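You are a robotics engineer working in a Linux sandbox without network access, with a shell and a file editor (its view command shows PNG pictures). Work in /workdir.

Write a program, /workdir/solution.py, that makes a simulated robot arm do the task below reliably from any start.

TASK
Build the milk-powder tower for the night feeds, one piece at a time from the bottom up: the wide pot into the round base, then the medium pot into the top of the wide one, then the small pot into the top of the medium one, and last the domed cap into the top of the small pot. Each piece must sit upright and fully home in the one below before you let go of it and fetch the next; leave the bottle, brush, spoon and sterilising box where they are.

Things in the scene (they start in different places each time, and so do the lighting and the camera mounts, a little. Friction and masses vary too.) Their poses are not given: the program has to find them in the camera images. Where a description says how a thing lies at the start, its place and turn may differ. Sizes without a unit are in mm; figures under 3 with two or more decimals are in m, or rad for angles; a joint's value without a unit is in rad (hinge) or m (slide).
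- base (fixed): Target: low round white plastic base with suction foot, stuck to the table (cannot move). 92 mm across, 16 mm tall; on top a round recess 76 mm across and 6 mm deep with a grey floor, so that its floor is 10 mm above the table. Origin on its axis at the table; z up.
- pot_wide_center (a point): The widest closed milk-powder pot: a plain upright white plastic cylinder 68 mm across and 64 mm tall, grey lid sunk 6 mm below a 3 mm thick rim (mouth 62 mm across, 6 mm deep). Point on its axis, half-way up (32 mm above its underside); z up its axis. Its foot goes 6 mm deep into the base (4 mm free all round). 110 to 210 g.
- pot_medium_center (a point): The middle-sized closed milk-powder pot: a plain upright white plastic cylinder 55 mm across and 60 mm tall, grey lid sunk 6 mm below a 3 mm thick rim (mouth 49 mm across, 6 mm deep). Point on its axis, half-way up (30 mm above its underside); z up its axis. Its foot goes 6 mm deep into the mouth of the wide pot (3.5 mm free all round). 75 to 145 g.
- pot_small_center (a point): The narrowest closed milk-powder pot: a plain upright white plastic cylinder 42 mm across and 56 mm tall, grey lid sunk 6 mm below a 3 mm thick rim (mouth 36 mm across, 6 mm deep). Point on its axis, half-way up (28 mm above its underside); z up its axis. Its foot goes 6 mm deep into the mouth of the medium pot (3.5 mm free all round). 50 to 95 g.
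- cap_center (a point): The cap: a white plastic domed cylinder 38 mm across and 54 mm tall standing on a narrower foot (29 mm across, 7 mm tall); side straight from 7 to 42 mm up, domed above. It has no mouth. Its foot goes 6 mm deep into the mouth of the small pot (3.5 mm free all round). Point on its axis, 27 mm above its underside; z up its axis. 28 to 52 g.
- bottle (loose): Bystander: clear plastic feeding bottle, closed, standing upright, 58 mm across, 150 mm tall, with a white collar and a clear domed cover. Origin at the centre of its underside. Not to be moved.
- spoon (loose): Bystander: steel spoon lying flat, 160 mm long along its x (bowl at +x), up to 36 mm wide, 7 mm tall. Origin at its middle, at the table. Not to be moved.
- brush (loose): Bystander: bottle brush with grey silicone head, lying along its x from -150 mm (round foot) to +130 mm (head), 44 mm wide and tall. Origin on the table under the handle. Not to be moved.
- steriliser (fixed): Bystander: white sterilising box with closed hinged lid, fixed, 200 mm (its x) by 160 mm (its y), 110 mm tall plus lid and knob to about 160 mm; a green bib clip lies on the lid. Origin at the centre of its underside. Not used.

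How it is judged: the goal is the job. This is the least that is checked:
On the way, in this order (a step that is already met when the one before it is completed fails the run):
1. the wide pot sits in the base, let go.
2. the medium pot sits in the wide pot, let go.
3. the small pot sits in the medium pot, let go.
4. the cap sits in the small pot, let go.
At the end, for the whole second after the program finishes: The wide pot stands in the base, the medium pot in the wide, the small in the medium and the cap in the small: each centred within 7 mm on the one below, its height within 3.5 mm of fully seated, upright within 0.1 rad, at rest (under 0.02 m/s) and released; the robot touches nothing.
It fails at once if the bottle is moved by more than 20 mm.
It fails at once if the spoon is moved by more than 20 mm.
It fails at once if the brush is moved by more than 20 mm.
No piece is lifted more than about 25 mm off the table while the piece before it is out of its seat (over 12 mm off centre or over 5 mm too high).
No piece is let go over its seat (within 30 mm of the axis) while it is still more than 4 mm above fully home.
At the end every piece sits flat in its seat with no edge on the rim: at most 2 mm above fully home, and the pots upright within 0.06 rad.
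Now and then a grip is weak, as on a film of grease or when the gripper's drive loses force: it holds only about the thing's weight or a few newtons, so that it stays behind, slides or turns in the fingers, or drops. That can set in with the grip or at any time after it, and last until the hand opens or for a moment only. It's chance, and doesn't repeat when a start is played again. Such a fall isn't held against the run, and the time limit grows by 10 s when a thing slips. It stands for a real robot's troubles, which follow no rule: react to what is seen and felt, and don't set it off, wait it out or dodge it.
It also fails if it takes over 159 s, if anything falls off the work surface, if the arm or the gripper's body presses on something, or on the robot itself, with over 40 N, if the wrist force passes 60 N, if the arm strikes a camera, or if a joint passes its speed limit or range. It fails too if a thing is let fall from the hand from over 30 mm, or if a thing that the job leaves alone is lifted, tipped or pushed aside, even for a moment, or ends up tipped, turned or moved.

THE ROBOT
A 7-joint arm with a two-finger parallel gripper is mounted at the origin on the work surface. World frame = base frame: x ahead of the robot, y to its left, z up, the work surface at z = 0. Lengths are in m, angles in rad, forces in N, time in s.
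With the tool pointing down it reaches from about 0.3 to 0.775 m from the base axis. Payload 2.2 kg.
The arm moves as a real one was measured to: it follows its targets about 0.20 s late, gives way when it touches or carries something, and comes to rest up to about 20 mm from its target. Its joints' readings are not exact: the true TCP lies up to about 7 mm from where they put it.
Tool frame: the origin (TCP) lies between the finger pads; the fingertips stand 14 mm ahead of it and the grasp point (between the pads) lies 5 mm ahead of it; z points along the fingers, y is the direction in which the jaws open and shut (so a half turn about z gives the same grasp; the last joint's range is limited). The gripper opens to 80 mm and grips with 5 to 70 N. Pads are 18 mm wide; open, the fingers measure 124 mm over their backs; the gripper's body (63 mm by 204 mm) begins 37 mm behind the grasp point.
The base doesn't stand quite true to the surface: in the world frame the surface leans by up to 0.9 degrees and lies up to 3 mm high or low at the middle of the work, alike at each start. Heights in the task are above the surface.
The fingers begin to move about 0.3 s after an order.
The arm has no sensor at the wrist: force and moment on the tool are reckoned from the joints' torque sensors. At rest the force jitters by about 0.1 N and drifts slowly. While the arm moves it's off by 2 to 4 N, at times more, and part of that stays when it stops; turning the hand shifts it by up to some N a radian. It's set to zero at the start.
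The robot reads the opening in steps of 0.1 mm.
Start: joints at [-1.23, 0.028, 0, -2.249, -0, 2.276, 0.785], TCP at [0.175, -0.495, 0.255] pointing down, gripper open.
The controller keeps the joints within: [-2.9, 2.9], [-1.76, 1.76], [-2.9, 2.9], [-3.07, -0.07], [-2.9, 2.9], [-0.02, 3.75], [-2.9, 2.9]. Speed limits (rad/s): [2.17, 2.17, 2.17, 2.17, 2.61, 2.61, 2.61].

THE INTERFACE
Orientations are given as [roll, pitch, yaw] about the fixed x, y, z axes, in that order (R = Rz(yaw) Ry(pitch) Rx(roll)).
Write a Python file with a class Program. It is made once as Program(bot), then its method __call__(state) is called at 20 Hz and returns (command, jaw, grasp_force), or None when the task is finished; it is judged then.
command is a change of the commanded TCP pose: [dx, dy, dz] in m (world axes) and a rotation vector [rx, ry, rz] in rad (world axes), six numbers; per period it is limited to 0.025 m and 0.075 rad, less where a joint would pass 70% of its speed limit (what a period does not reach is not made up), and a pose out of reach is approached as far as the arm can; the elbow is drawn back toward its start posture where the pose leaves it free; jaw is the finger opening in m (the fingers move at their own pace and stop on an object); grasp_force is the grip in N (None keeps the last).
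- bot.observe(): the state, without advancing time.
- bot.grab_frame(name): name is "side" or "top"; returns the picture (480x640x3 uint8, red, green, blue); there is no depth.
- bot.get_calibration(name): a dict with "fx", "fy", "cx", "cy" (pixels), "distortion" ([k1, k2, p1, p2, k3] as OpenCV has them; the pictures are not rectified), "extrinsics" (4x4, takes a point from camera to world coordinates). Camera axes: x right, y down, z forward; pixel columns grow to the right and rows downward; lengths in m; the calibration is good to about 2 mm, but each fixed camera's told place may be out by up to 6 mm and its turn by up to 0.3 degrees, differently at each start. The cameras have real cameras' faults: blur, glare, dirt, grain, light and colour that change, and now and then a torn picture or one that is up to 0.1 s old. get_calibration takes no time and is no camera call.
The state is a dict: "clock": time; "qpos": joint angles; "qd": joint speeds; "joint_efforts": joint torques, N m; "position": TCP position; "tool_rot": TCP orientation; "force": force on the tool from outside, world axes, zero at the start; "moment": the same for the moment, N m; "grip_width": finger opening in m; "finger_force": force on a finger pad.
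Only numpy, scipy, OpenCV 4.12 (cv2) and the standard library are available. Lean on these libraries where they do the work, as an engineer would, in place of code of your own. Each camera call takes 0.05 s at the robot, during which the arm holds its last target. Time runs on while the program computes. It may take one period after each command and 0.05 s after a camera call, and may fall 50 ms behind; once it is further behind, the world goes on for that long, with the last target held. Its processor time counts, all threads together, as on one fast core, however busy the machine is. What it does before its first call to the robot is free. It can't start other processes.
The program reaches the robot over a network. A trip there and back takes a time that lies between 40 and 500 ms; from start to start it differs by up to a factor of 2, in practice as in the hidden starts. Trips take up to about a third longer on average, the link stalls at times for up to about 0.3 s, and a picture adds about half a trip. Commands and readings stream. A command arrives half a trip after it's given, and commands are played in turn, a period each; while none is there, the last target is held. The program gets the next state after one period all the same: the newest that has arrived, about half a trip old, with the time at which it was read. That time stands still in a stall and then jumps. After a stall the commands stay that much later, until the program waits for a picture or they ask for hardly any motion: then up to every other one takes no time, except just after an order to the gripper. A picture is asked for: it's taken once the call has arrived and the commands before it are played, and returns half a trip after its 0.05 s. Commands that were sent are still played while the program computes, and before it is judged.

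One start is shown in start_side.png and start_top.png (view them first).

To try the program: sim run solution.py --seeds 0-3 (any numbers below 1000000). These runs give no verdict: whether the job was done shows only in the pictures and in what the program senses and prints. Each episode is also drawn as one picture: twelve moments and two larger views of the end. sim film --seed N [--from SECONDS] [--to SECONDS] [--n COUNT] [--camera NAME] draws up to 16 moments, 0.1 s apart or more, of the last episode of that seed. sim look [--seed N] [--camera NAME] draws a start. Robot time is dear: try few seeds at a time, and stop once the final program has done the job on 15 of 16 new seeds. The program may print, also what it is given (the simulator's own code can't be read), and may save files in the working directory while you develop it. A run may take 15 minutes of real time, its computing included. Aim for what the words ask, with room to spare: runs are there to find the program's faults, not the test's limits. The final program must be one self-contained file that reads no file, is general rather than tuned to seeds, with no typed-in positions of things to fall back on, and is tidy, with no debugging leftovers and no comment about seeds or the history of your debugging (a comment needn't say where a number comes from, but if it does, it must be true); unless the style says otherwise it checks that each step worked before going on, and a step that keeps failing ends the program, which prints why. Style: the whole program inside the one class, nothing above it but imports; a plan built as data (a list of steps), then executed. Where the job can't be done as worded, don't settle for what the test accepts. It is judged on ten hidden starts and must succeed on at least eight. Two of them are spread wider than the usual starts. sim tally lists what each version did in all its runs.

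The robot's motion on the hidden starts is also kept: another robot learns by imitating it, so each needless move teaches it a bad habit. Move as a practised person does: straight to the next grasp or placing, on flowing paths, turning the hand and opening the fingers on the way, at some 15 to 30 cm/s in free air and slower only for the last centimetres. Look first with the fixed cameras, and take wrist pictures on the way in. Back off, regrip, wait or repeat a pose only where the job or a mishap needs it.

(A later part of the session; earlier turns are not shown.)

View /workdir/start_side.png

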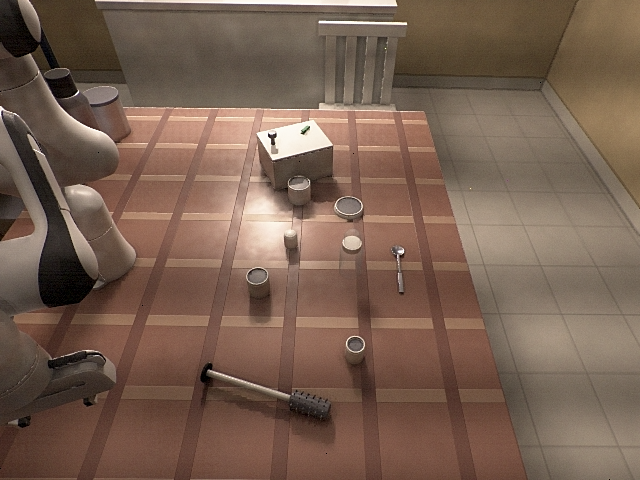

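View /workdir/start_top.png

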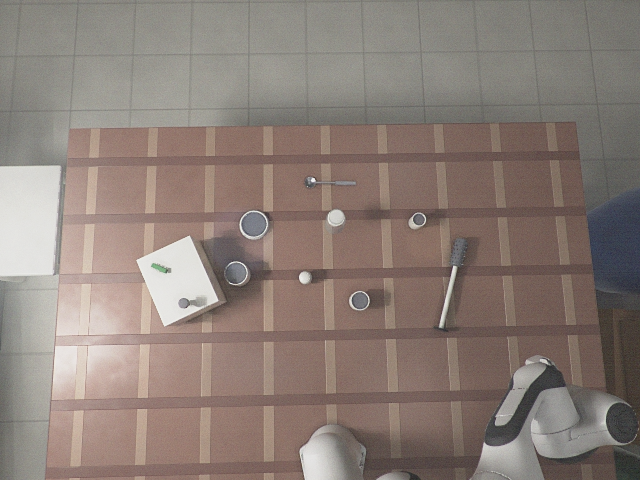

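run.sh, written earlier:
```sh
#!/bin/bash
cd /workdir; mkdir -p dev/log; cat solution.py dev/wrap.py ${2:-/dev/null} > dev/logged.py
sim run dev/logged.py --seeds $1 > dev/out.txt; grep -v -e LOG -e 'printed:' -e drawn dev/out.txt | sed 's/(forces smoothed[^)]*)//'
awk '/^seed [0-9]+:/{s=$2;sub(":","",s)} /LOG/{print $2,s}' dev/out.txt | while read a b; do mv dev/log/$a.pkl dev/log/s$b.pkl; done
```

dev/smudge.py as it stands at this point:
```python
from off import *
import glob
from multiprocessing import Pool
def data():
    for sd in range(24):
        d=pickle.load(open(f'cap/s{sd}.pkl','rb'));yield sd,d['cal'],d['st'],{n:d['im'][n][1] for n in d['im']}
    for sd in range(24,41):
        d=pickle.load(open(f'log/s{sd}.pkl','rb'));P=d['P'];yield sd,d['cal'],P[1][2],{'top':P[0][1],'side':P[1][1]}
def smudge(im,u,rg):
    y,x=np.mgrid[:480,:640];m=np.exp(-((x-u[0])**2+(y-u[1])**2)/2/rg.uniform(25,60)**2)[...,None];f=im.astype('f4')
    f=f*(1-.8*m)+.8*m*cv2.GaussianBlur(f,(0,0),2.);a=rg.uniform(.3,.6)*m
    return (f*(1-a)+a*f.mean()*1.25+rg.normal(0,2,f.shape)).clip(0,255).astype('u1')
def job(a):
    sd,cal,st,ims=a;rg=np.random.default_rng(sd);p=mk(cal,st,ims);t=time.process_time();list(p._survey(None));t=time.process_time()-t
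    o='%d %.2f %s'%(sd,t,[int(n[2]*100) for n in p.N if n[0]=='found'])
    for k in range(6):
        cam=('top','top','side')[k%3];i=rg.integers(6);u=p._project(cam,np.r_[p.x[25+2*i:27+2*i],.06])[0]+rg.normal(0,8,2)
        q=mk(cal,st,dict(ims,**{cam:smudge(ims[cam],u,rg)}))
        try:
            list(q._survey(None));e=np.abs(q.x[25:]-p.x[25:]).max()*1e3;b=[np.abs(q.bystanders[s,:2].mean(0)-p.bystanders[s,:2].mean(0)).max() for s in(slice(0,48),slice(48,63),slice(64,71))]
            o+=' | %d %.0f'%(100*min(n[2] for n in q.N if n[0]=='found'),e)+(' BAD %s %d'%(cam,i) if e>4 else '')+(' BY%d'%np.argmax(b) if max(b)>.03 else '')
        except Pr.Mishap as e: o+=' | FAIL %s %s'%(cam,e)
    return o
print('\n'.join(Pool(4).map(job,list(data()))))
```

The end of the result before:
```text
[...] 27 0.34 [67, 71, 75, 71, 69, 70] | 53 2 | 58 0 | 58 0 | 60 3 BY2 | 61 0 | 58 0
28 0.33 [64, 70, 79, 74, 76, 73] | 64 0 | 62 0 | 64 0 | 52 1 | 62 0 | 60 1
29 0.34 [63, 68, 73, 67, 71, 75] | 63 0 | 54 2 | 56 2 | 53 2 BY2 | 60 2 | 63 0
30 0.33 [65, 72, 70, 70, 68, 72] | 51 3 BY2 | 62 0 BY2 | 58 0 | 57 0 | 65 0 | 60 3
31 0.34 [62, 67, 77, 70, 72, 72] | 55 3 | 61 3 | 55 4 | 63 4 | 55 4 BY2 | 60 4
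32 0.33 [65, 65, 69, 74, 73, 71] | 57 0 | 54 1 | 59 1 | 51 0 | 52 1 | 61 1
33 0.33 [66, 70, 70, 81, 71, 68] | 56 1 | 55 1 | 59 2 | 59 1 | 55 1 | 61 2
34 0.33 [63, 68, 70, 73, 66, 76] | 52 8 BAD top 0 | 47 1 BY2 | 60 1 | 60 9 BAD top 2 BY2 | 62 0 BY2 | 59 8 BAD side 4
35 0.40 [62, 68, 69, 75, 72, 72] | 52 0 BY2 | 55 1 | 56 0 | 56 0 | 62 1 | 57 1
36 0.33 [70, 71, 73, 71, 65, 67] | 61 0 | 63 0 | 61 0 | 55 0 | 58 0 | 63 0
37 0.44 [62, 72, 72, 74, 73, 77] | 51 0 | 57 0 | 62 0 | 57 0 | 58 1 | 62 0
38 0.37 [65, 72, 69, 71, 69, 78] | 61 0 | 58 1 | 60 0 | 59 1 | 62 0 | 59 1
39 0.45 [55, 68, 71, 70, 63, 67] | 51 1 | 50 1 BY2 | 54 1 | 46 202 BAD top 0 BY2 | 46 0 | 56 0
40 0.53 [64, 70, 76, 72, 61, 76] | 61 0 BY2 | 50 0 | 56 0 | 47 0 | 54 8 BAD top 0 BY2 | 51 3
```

```bash
cd /workdir/dev; sed -i 's/e=np.abs(q.x\[25:\]-p.x\[25:\]).max()\*1e3/e=np.abs(q.x[27:]-p.x[27:]).max()*1e3/; s/if e>4/if e>2.5/' smudge.py; sed -i "s/^print('.n'.join(Pool/if __name__=='__main__': print('\\\\n'.join(Pool/" smudge.py; OMP_NUM_THREADS=1 python3 smudge.py | grep BAD; cat > sp.py <<'E'
from smudge import *
T=[]
for sd,cal,st,ims in data():
    if sd in(0,1,6,8,9,12,17,22,23,25,27,30,31,34,35,39,40,19,29,26):
        p=mk(cal,st,ims);list(p._survey(None));T.append(draw(p,ims['top'])[130:390,100:510])
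cv2.imwrite('z.png',np.vstack([np.hstack(T[i:i+4]) for i in range(0,20,4)]))
E
python3 sp.py
```

View /workdir/dev/z.png

```text
9 0.37 [63, 69, 69, 73, 68, 70] | 52 1 BY2 | 57 1 | 56 1 | 53 3 BAD top 1 BY2 | 59 1 | 56 1
```

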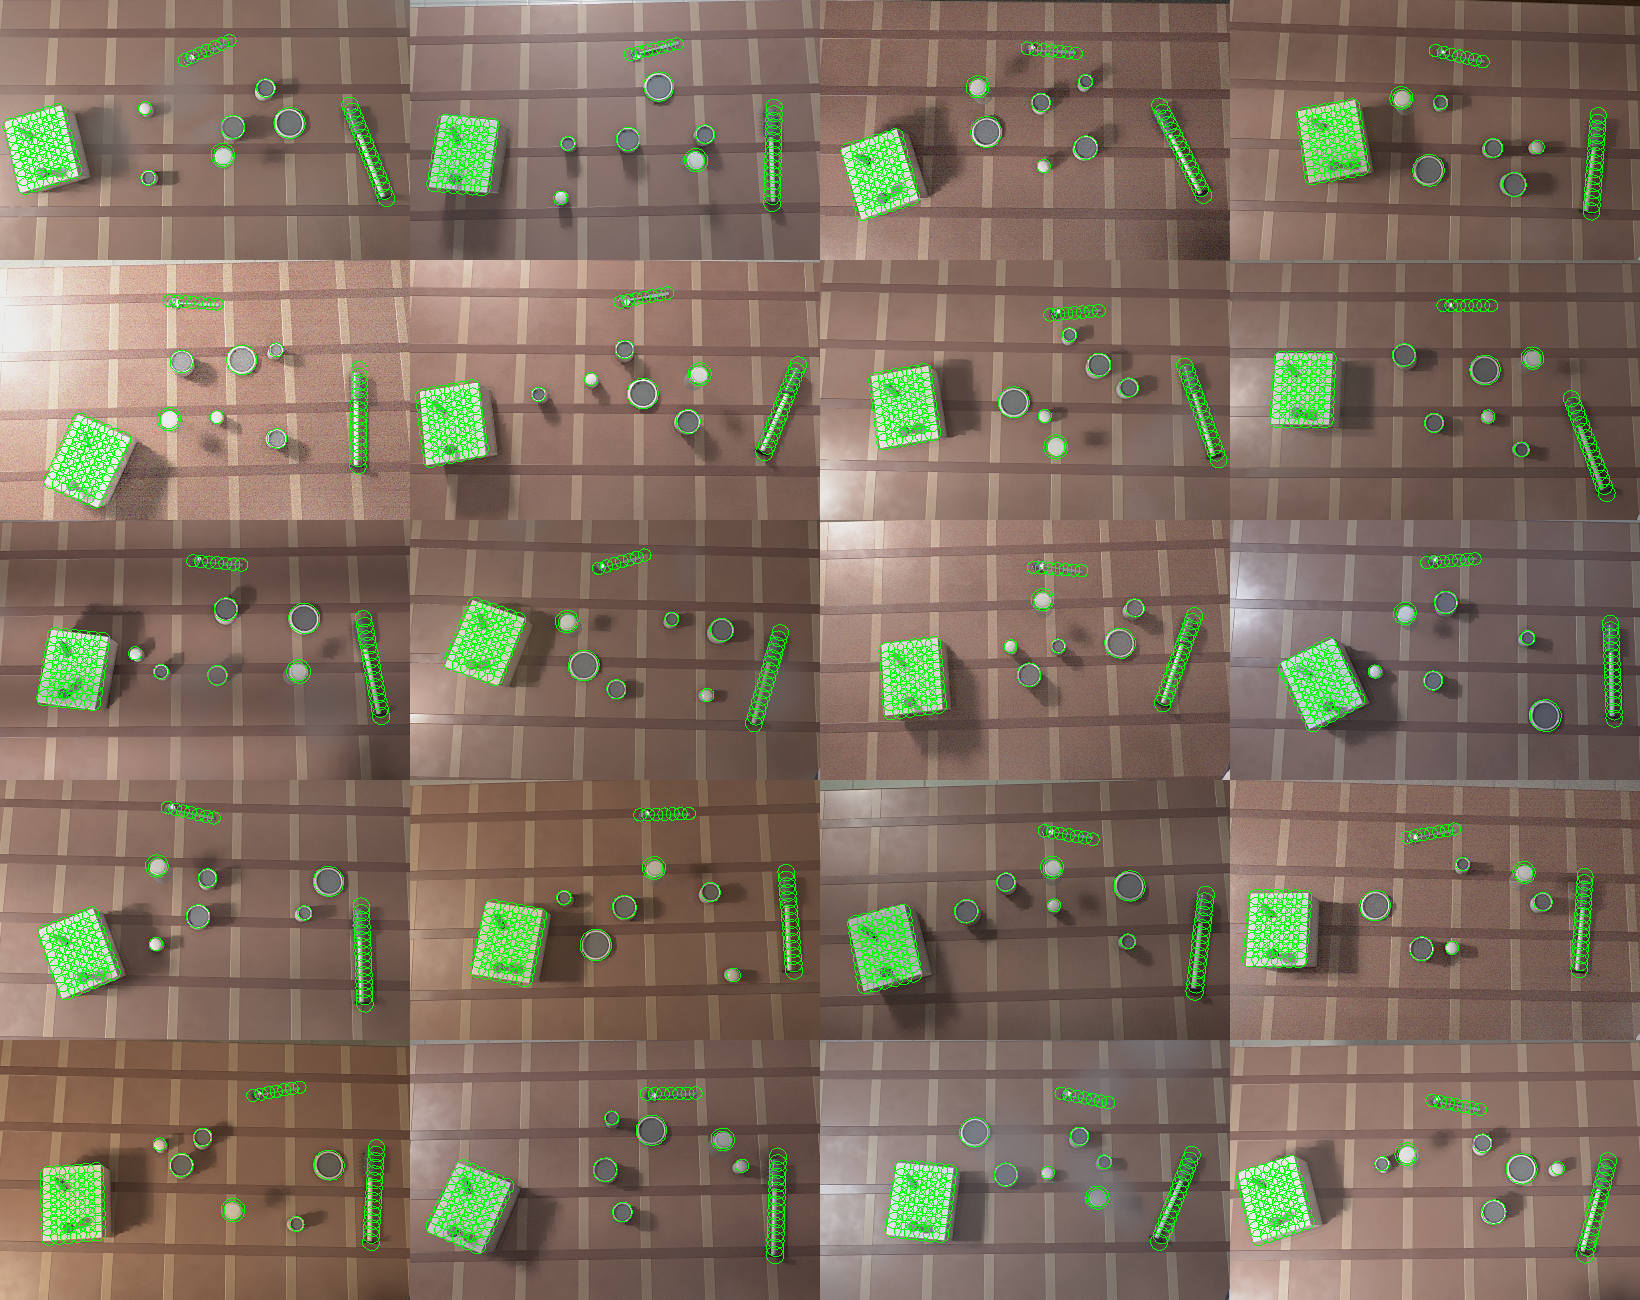

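```bash
cd /workdir && cp solution.py dev/solution_notes.py && cat -n solution.py | sed -n 1,420p
```

```bash
cd /workdir && cat -n solution.py | sed -n 421,800p
```

```bash
cd /workdir && cat -n solution.py | sed -n 801,1200p; cat dev/run.sh dev/wrap.py; sim tally
```

```text
     1	import cv2
     2	import numpy as np
     3	from scipy import ndimage
     4	from scipy.spatial import ConvexHull
     5	from scipy.spatial.transform import Rotation
     6	
     7	
     8	class Program:
     9	    """Builds the milk-powder tower.
    10	
    11	    Things are found in the two fixed cameras by fitting their known outlines. One Kalman filter holds
    12	    their places, the place of the piece in the hand, and the errors of cameras, joints and surface.
    13	    A piece is let go only when the height at which it lands shows that it is home.
    14	
    15	    A hand pose is the vector [x, y, z, lean about x, lean about y, yaw]. Steps are generators that
    16	    yield one command a period.
    17	    """
    18	
    19	    class Mishap(Exception):
    20	        """A step did not work; the message says why."""
    21	
    22	    class PoorGrip(Mishap):
    23	        """The piece is still in the hand, but must be set down and gripped anew."""
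    24	
    25	    DT = 0.05
    26	    TRIES = 5
    27	
    28	    # profile: (radius, height) up the outside; rim: (radius, height) of the middle of the rim;
    29	    # grip: height of the TCP over the underside; weight: the middle of its range, in N;
    30	    # rough: the shape is known only roughly.
    31	    SHAPES = {
    32	        "bottle's collar": dict(profile=[(.025, .104), (.0235, .113)], rim=None, rough=True),
    33	        "base": dict(profile=[(.046, 0), (.046, .008), (.042, .016)], rim=(.040, .016)),
    34	        "wide": dict(profile=[(.034, 0), (.034, .064)], rim=(.0325, .064), grip=.047, weight=1.6),
    35	        "medium": dict(profile=[(.0275, 0), (.0275, .060)], rim=(.026, .060), grip=.044, weight=1.1),
    36	        "small": dict(profile=[(.021, 0), (.021, .056)], rim=(.0195, .056), grip=.041, weight=.7),
    37	        "cap": dict(profile=[(.0145, 0), (.019, .007), (.019, .042), (.0165, .048), (.011, .052), (.001, .054)],
    38	                    rim=None, grip=.039, weight=.4),
    39	    }
    40	    SEAT_OF = {"wide": "base", "medium": "wide", "small": "medium", "cap": "small"}
    41	    SEAT_DEPTH, SEAT_PLAY = 0.006, 0.004
    42	    CIRCLE = np.array([[np.cos(a), np.sin(a), 0] for a in np.arange(48) * np.pi / 24])
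    43	    UP = np.array([0, 0, 1., 0, 0, 0])
    44	
    45	    # The arm: (a, d, sine of the twist) for each link, the TCP's distance from joint 6, the start.
    46	    LINKS = [(0, .333, 0), (0, 0, -1), (0, .316, 1), (.0825, 0, 1), (-.0825, .384, -1), (0, 0, 1), (.088, 0, 1)]
    47	    TOOL_LENGTH = 0.2056
    48	    JOINT_RANGE = np.array([[-2.9, -1.76, -2.9, -3.07, -2.9, -.02, -2.9], [2.9, 1.76, 2.9, -.07, 2.9, 3.75, 2.9]])
    49	    START_JOINTS = np.array([-1.23, .028, 0, -2.249, 0, 2.276, .785])
    50	    START = np.array([.175, -.495, .255, 0, 0, -1.23])
    51	    JOINT_SPEED = 1.25
    52	    OPEN, GRIP_FORCE = 0.080, 35.0
    53	
    54	    # How the arm gives way and sticks. FRICTION is kept below the real one so that it never drives a joint.
    55	    JOINT_STIFFNESS = np.diag([40, 52, 50, 19, 50, 70, 10.])
    56	    TOOL_STIFFNESS = np.diag([400, 400, 400, 3, 3, 3.])
    57	    FRICTION = np.array([.2, .95, .2, .65, .25, 1.3, .06])
    58	    TORQUE_BIAS = np.array([0, .35, 0, -.18, 0, .15, 0])
    59	    SAG = 3.4
    60	    MOST_OFFSET = np.array([.008, .008, .006, .04, .04, .05])
    61	
    62	    # Calibration of the cell, refined by the filter in each run: the joints' zero errors, and the
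    63	    # surface's height at MIDDLE and its slopes along x and y.
    64	    JOINT_OFFSETS = np.array([4.2, -.7, 2.4, -3.9, 7.4, -7.9, 0]) / 1000
    65	    SURFACE, MIDDLE = np.array([-.0004, .0095, .0008]), np.array([.55, 0])
    66	    # The dark round cover on top of the wrist, from the TCP in tool axes with joint 7 at a quarter of pi.
    67	    COVER, COVER_RADIUS = np.array([-.0011, .0022, -.2825]), 0.032
    68	    # The part of a held piece that the side camera sees is fitted this much too high.
    69	    HELD_BIAS = np.array([0, 0, .0012])
    70	
    71	    # Layout of the filter's state.
    72	    CAMERA = {"top": slice(0, 6), "side": slice(6, 12)}
    73	    JOINTS, HELD, PLANE = slice(12, 19), slice(19, 22), slice(22, 25)
    74	    PLACE = {name: slice(25 + 2 * i, 27 + 2 * i) for i, name in enumerate(SHAPES)}
    75	    SIZE = 25 + 2 * len(SHAPES)
    76	
    77	    def __init__(self, bot):
    78	        self.bot = bot
    79	        self.plan = [(self._survey, None)]
    80	        self.plan += [(step, piece) for piece in self.SEAT_OF for step in (self._pick, self._place)]
    81	        self.plan += [(self._withdraw, "cap")]
    82	
    83	        self.cameras = {name: self._camera(bot.get_calibration(name)) for name in self.CAMERA}
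    84	        self.x = np.zeros(self.SIZE)
    85	        self.x[self.PLANE], self.x[self.JOINTS] = self.SURFACE, self.JOINT_OFFSETS
    86	        self.cov = np.diag(np.r_[([.0027] * 3 + [.0022] * 3) * 2, [.002] * 7, [.01] * 3,
    87	                                 [.0015, .002, .002], [.01] * 2 * len(self.SHAPES)] ** 2)
    88	        self.level = {}  # for each thing that has been found, the height of its underside over the surface
    89	        self.seated = []
    90	        self.bystanders = np.zeros((0, 4))
    91	        self.held, self.may_have_slid, self.bound_for = None, False, None
    92	        self.jaw = self.span = self.held_width = self.OPEN
    93	        self.state = self.goal = None
    94	        self.routine = self._execute()
    95	
    96	    def __call__(self, state):
    97	        self.fresh = self.state is None or state["clock"] > self.state["clock"]
    98	        self.state = state
    99	        if self.goal is None:
   100	            self._start_servo()
   101	        return next(self.routine, None)
   102	
   103	    # ------------------------------------------------------------------ the steps
   104	
   105	    def _execute(self):
   106	        """Run the plan. After a mishap, put things right and go on with the pieces that are not seated."""
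   107	        steps, failures = list(self.plan), {}
   108	        while steps:
   109	            step, piece = steps.pop(0)
   110	            try:
   111	                yield from step(piece)
   112	            except self.Mishap as mishap:
   113	                failures[piece] = failures.get(piece, 0) + 1
   114	                if failures[piece] >= self.TRIES:
   115	                    print(f"Stopped after {self.TRIES} failures of one step: {mishap}.")
   116	                    return
   117	                print(f"At {self.state['clock']:.1f} s: {mishap}.")
   118	                self.bound_for = None
   119	                if piece is None:
   120	                    steps = list(self.plan)
   121	                else:
   122	                    steps = [(self._regrip if isinstance(mishap, self.PoorGrip) else self._recover, piece)]
   123	            if not steps and step != self._withdraw:
   124	                steps = [entry for entry in self.plan[1:-1] if entry[1] not in self.seated] + self.plan[-1:]
   125	        print("The tower stands.")
   126	
   127	    def _survey(self, _):
   128	        """Find everything, and cover the bystanders with upright discs for the hand to keep clear of."""
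   129	        top, side = self._picture("top"), self._picture("side")
   130	        self.level, self.bystanders = {}, np.zeros((0, 4))
   131	        box = self._long_things(top, .2, .16, .12, 1)[0]
   132	        self._add_bystander(*box, np.linspace(-.085, .085, 8), np.linspace(-.065, .065, 6), .022, .16)
   133	        brush = self._long_things(top, .28, .022, .022, 1)[0]
   134	        self._add_bystander(*brush, np.linspace(-.14, .14, 15), [0], .024, .045)
   135	        for name in self.SHAPES:
   136	            if not self._find_upright(name, top, side, .4):
   137	                raise self.Mishap(f"the {name} is not to be seen")
   138	        self._add_bystander(self.x[self.PLACE["bottle's collar"]], 0, [0], [0], .032, .152)
   139	        spoon = self._long_things(top, .16, .012, .004, 1, border=.01)[0]
   140	        self._add_bystander(*spoon, np.linspace(-.075, .075, 7), [0], .02, .008)
   141	        yield from ()
   142	
   143	    def _pick(self, piece):
   144	        seat, grip = self.SEAT_OF[piece], self.SHAPES[piece]["grip"]
   145	        self._prepare_fingers(2 * self._radius(piece))
   146	        if np.linalg.norm(self.goal[:3] - self._standing(piece)[0] - [0, 0, grip]) > .008:
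   147	            yield from self._approach(piece)
   148	        self.jaw = 0.0
   149	        yield self._servo(self.goal)
   150	        top, side = self._picture("top"), self._picture("side")
   151	        self._sight_cover(top)
   152	        if seat in self.seated:
   153	            self._check_seated(seat, top, side)
   154	        yield from self._close(piece)
   155	        self._take_in_hand(piece)
   156	        if self.level[piece] > 0:
   157	            raise self.PoorGrip(f"the {piece} was taken askew off the rim")
   158	
   159	    def _approach(self, piece):
   160	        """Bring the open fingers down round a standing piece."""
   161	        grip = self.SHAPES[piece]["grip"]
   162	        next_yaw = self._choose_yaw(self._home(self.SEAT_OF[piece])[0], piece, [self.goal[5]], in_view=True)
   163	        yaw = self._choose_yaw(self._standing(piece)[0], piece, [self.goal[5], next_yaw], in_view=False)
   164	
   165	        def pose(height):
   166	            return self._upright(self._standing(piece)[0], height, yaw)
   167	
   168	        if self.jaw - self.span < .02:
   169	            # Little room between the fingers: see where the hand really is before going down.
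   170	            above = self._height(piece) + .034
   171	            yield from self._travel(pose(above))
   172	            yield from self._settle(.004)
   173	            self._sight_cover(self._picture("top"))
   174	            yield from self._follow([pose(above - .007), pose(grip)], [.025, .07])
   175	        else:
   176	            yield from self._travel(pose(grip))
   177	        yield from self._settle(.002)
   178	
   179	    def _place(self, piece):
   180	        seat = self.SEAT_OF[piece]
   181	        yaw = self._choose_yaw(self._home(seat)[0], piece, [self.goal[5]], in_view=True)
   182	
   183	        def pose(height):
   184	            return self._carrying(self._home(seat)[0] + [*aside, 0], height, yaw)
   185	
   186	        # Should it land on the rim, look again; after that, feel for the seat to each side.
   187	        highest = -np.inf
   188	        for attempt, aside in enumerate(np.array([(0, 0), (0, 0), (0, 1), (0, -1), (0, 0), (1, 0), (-1, 0), (0, 0)]) * .0045):
   189	            if attempt == 0:
   190	                self.bound_for = pose(0)
   191	                yield from self._travel(pose(.026))
   192	                self.bound_for = None
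   193	            else:
   194	                yield from self._follow([self.goal + .010 * self.UP, pose(.026 if attempt == 1 else .016)], [.05, .05])
   195	            yield from self._settle(.004)
   196	            if attempt < 2:
   197	                self._sight_cover(self._picture("top"))
   198	                side = self._picture("side")
   199	                self._sight_standing(seat, side)
   200	                self._sight_held(side)
   201	            yield from self._lower(pose, .0014)
   202	            gap = (self._in_hand()[0] - self._home(seat)[0])[2]
   203	            self.note("touch", piece, (self._in_hand()[0] - self._home(seat)[0]) * 1e3)
   204	            if gap < -.003 or (self.may_have_slid and gap > .003):
   205	                # It has moved in the fingers, so only the camera can tell how high it stands.
   206	                self._loosen_held(gap)
   207	                self._sight_held(self._picture("side"), may_slide=False)
   208	                gap = (self._in_hand()[0] - self._home(seat)[0])[2] - .001
   209	                self.note("regap", gap)
   210	            if gap < .003 or (attempt > 1 and self.state["position"][2] < highest - .0045):
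   211	                self._leave_in_seat(piece)
   212	                yield from self._open()
   213	                return
   214	            highest = max(highest, self.state["position"][2])
   215	        raise self.Mishap(f"the {piece} does not go home")
   216	
   217	    def _withdraw(self, piece):
   218	        if self.goal[2] < self._standing(piece)[0][2] + .06:
   219	            yield from self._follow([self.goal + .08 * self.UP], [.15])
   220	            yield from self._settle(.01)
   221	        self._check_seated(piece, self._picture("side"))
   222	
   223	    def _check_seated(self, piece, *pictures):
   224	        supports = [self._sight_standing(piece, picture) for picture in pictures]
   225	        support = max((value for value in supports if value is not None), default=1)
   226	        if support < .38 or self._off_centre(piece) > self.SEAT_PLAY + .003:
   227	            raise self.Mishap(f"the {piece} is out of its seat")
   228	
   229	    def _off_centre(self, piece):
   230	        return np.linalg.norm((self._standing(piece)[0] - self._home(self.SEAT_OF[piece])[0])[:2])
   231	
   232	    # ------------------------------------------------------------------ the fingers
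   233	
   234	    def _prepare_fingers(self, span):
   235	        """Open the fingers for something this wide."""
   236	        self.span, self.jaw = span, min(span + .026, self.OPEN)
   237	
   238	    def _close(self, piece):
   239	        """Close the fingers on the piece, taking hold anew if the grip is felt to be weak."""
   240	        for _ in range(self.TRIES):
   241	            self.jaw, closed = 0.0, 0
   242	            for _ in range(50):
   243	                yield self._servo(self.goal, learn=closed == 0)
   244	                closed += self.fresh and self.state["grip_width"] < self.span + .003
   245	                if closed >= 3 and (closed >= 8 or self._grip_is_firm()):
   246	                    break
   247	            if not -.008 < self.state["grip_width"] - self.span < .004:
   248	                raise self.Mishap(f"the fingers did not close on the {piece}")
   249	            if self._grip_is_firm():
   250	                self.held, self.may_have_slid, self.weak_for = piece, False, 0
   251	                self.held_width = self.state["grip_width"]
   252	                return
   253	            self.note("regrip")
   254	            yield from self._open()
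   255	        raise self.Mishap(f"the grip on the {piece} stays weak")
   256	
   257	    def _open(self):
   258	        self.held = None
   259	        self._prepare_fingers(self.span)
   260	        for _ in range(40):
   261	            yield self._servo(self.goal, learn=False)
   262	            if self.state["grip_width"] > self.span + .004:
   263	                return
   264	        raise self.Mishap("the fingers do not open")
   265	
   266	    def _grip_is_firm(self):
   267	        return self.state["finger_force"] > .6 * self.GRIP_FORCE
   268	
   269	    def _feel(self):
   270	        """Notice a knock, a lost piece or a weak grip."""
   271	        jolt = self.state["force"] - self.usual_force
   272	        self.usual_force += .04 * jolt
   273	        if self.fresh:
   274	            self.pressed_for = self.pressed_for + 1 if np.linalg.norm(jolt) > 11 else 0
   275	        if self.pressed_for > 2:
   276	            self.goal, self.pressed_for = self._pose(), -20
   277	            self.usual_force = self.state["force"] - jolt / 2
   278	            raise self.Mishap("the hand ran into something")
   279	        if not self.held:
   280	            return
   281	        if self.state["grip_width"] < self.held_width - .005:
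   282	            piece, self.held = self.held, None
   283	            raise self.Mishap(f"the {piece} slipped out of the fingers")
   284	        self.weak_for = 0 if self._grip_is_firm() else self.weak_for + self.fresh
   285	        self.may_have_slid |= self.weak_for > 0
   286	        if self.weak_for: self.note("weak", self.state["finger_force"])
   287	        if self.weak_for > 2 and self.bound_for is not None and np.linalg.norm((self.goal - self.bound_for)[:2]) > .03:
   288	            raise self.PoorGrip(f"the grip on the {self.held} has gone weak")
   289	
   290	    # ------------------------------------------------------------------ putting things right
   291	
   292	    def _regrip(self, piece):
   293	        """Stand the held piece on the nearest free spot and open the fingers."""
   294	        yaw, discs = self.goal[5], self._obstacles()
   295	        spots = self._spots(self.goal[:2])
   296	        poses = np.array([self._carrying(spot, 0, yaw) for spot in spots])
   297	        room = self._room(poses, discs).min(0) - np.r_[0, np.full(len(spots) - 1, .012)]
   298	        spot = spots[np.argmin(np.linalg.norm(poses[:, :2] - self.goal[:2], axis=1) + 50 * (.009 - room).clip(0))]
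   299	
   300	        def pose(height):
   301	            return self._carrying(spot, height, yaw)
   302	
   303	        if np.linalg.norm((pose(0) - self.goal)[:2]) > .005:
   304	            yield from self._travel(pose(.02))
   305	        elif self.goal[2] > pose(.02)[2]:
   306	            yield from self._follow([pose(.02)], [.18])
   307	        yield from self._lower(pose)
   308	        self._leave_at(piece, 0.0, .002)
   309	        yield from self._open()
   310	        yield from self._follow([self._upright(self._standing(piece)[0], self.SHAPES[piece]["grip"], yaw)], [.05])
   311	        yield from self._settle(.002)
   312	
   313	    def _recover(self, piece):
   314	        """Find out where everything is, and stand up what has fallen over."""
   315	        if self.held:
   316	            yield from self._rise(.03)
   317	            if abs(self.goal[3:5]).max() < .1:
   318	                yield from self._regrip(self.held)
   319	            else:
   320	                yield from self._lower(lambda height: self.release + height * self.UP)
   321	                yield from self._open()
   322	        self.jaw = self.OPEN
   323	        yield from self._rise(.07)
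   324	        yield from self._settle(.01)
   325	        if piece not in self.seated and self.level.get(piece) == 0 and self._left_behind(piece):
   326	            return
   327	        for _ in range(2 * self.TRIES):
   328	            yield from self._transfer(self.START)
   329	            yield from self._settle(.01)
   330	            fallen = self._take_stock(self._picture("top"), self._picture("side"))
   331	            if not fallen:
   332	                return
   333	            piece = fallen[0][0]
   334	            yield from self._stand_up(*fallen[0])
   335	            if len(fallen) == 1 and piece in self.level and self._left_behind(piece):
   336	                return
   337	        raise self.Mishap("a fallen piece cannot be stood up")
   338	
   339	    def _left_behind(self, piece):
   340	        """Whether the side camera shows the piece upright close to where it last stood."""
   341	        self._forget(self.PLACE[piece], self.x[self.PLACE[piece]], [.006, .006])
   342	        return self._is_seen(piece, self._picture("side"), .56)
   343	
   344	    def _take_stock(self, top, side):
   345	        """With the arm out of the way, find every piece anew; returns how the fallen ones lie."""
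   346	        last_seated = {piece: self.x[self.PLACE[piece]].copy() for piece in self.seated}
   347	        self.level, self.seated, fallen = {name: 0.0 for name in self.SHAPES if name not in self.SEAT_OF}, [], []
   348	        for piece in self.SEAT_OF:
   349	            if self._on_seat(piece, last_seated, top, side, .52 if piece in last_seated else .58):
   350	                continue
   351	            # A pot's rim proves it upright, but a lying cap can pass for a standing one.
   352	            if self.SHAPES[piece]["rim"] and self._find_upright(piece, top, side, .55):
   353	                continue
   354	            support, centre, heading, top_known = self._find_lying(piece, top, side)
   355	            if support < 1.17 and (self._find_upright(piece, top, side, .52)
   356	                                   or self._on_seat(piece, last_seated, top, side, .4 if piece in last_seated else .47)):
   357	                continue
   358	            if support < 1.05:
   359	                raise self.Mishap(f"the {piece} is not to be seen")
   360	            fallen.append((piece, centre, heading, top_known))
   361	            self.level[piece] = 0.0
   362	            self._forget(self.PLACE[piece], centre[:2], [.004, .004])
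   363	        return fallen
   364	
   365	    def _on_seat(self, piece, last_seated, top, side, least):
   366	        """Whether the piece stands on its seat; it counts as seated only if it is also centred there."""
   367	        seat = self.SEAT_OF[piece]
   368	        if seat != "base" and seat not in self.seated:
   369	            return False
   370	        self.level[piece] = self.level[seat] + self._height(seat) - self.SEAT_DEPTH
   371	        sigma = .001 if piece in last_seated else .004
   372	        self._forget(self.PLACE[piece], last_seated.get(piece, self._home(seat)[0][:2]), [sigma, sigma])
   373	        if not self._is_seen(piece, side, least):
   374	            del self.level[piece]
   375	            return False
   376	        self._sight_standing(piece, top, .55)
   377	        if self._off_centre(piece) < self.SEAT_PLAY + .001:
   378	            self.seated.append(piece)
   379	        else:
   380	            self.level[piece] += self.SEAT_DEPTH / 2
   381	        return True
   382	
   383	    def _stand_up(self, piece, centre, heading, top_known):
   384	        """Take a lying piece with the hand leaning over its top, and set it down leaning the other way.
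   385	
   386	        Where that cannot be done, or the top is not known, first lay it down in a better place.
   387	        """
   388	        del self.level[piece]
   389	        room, grasp = self._lying_grasp(piece, centre, heading, [np.pi / 4])
   390	        upright, span = top_known and room > .006, 2 * self._radius(piece)
   391	        if not upright:
   392	            leans = np.radians([0, 12, -12, 23, -23, 40, -40])
   393	            room, grasp = self._lying_grasp(piece, centre, heading, leans)
   394	            endwise = self._lying_grasp(piece, centre, heading + np.pi / 2, leans, inset=False)
   395	            if room < min(.006, endwise[0]):
   396	                (room, grasp), span = endwise, self._height(piece)
   397	            if room < 0:
   398	                raise self.Mishap(f"the fallen {piece} is out of reach")
   399	        in_hand = self._rotation(grasp).inv().apply(centre - grasp[:3])
   400	        headings = [] if upright else [heading] if top_known else [heading, heading + np.pi]
   401	        self.release = self._choose_release(piece, grasp, in_hand, headings)
   402	        self.note("standup", piece, centre, heading, top_known, upright, room, grasp, self.release)
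   403	        self._prepare_fingers(span)
   404	        yield from self._transfer(grasp + .06 * self.UP)
   405	        yield from self._settle(.005)
   406	        yield from self._follow([grasp], [.08])
   407	        yield from self._settle(.002)
   408	        yield from self._close(piece)
   409	        yield from self._transfer(self.release + .02 * self.UP)
   410	        yield from self._settle(.005)
   411	        yield from self._lower(lambda height: self.release + height * self.UP)
   412	        position, rotation = self._hand()
   413	        self._forget(self.PLACE[piece], (position + rotation.apply(in_hand))[:2], [.004, .004])
   414	        yield from self._open()
   415	        yield from self._rise(.09)
   416	        if upright:
   417	            self.level[piece] = 0.0
   418	            yield from self._settle(.01)
   419	
   420	    def _lying_grasp(self, piece, centre, heading, leans, inset=True):
```

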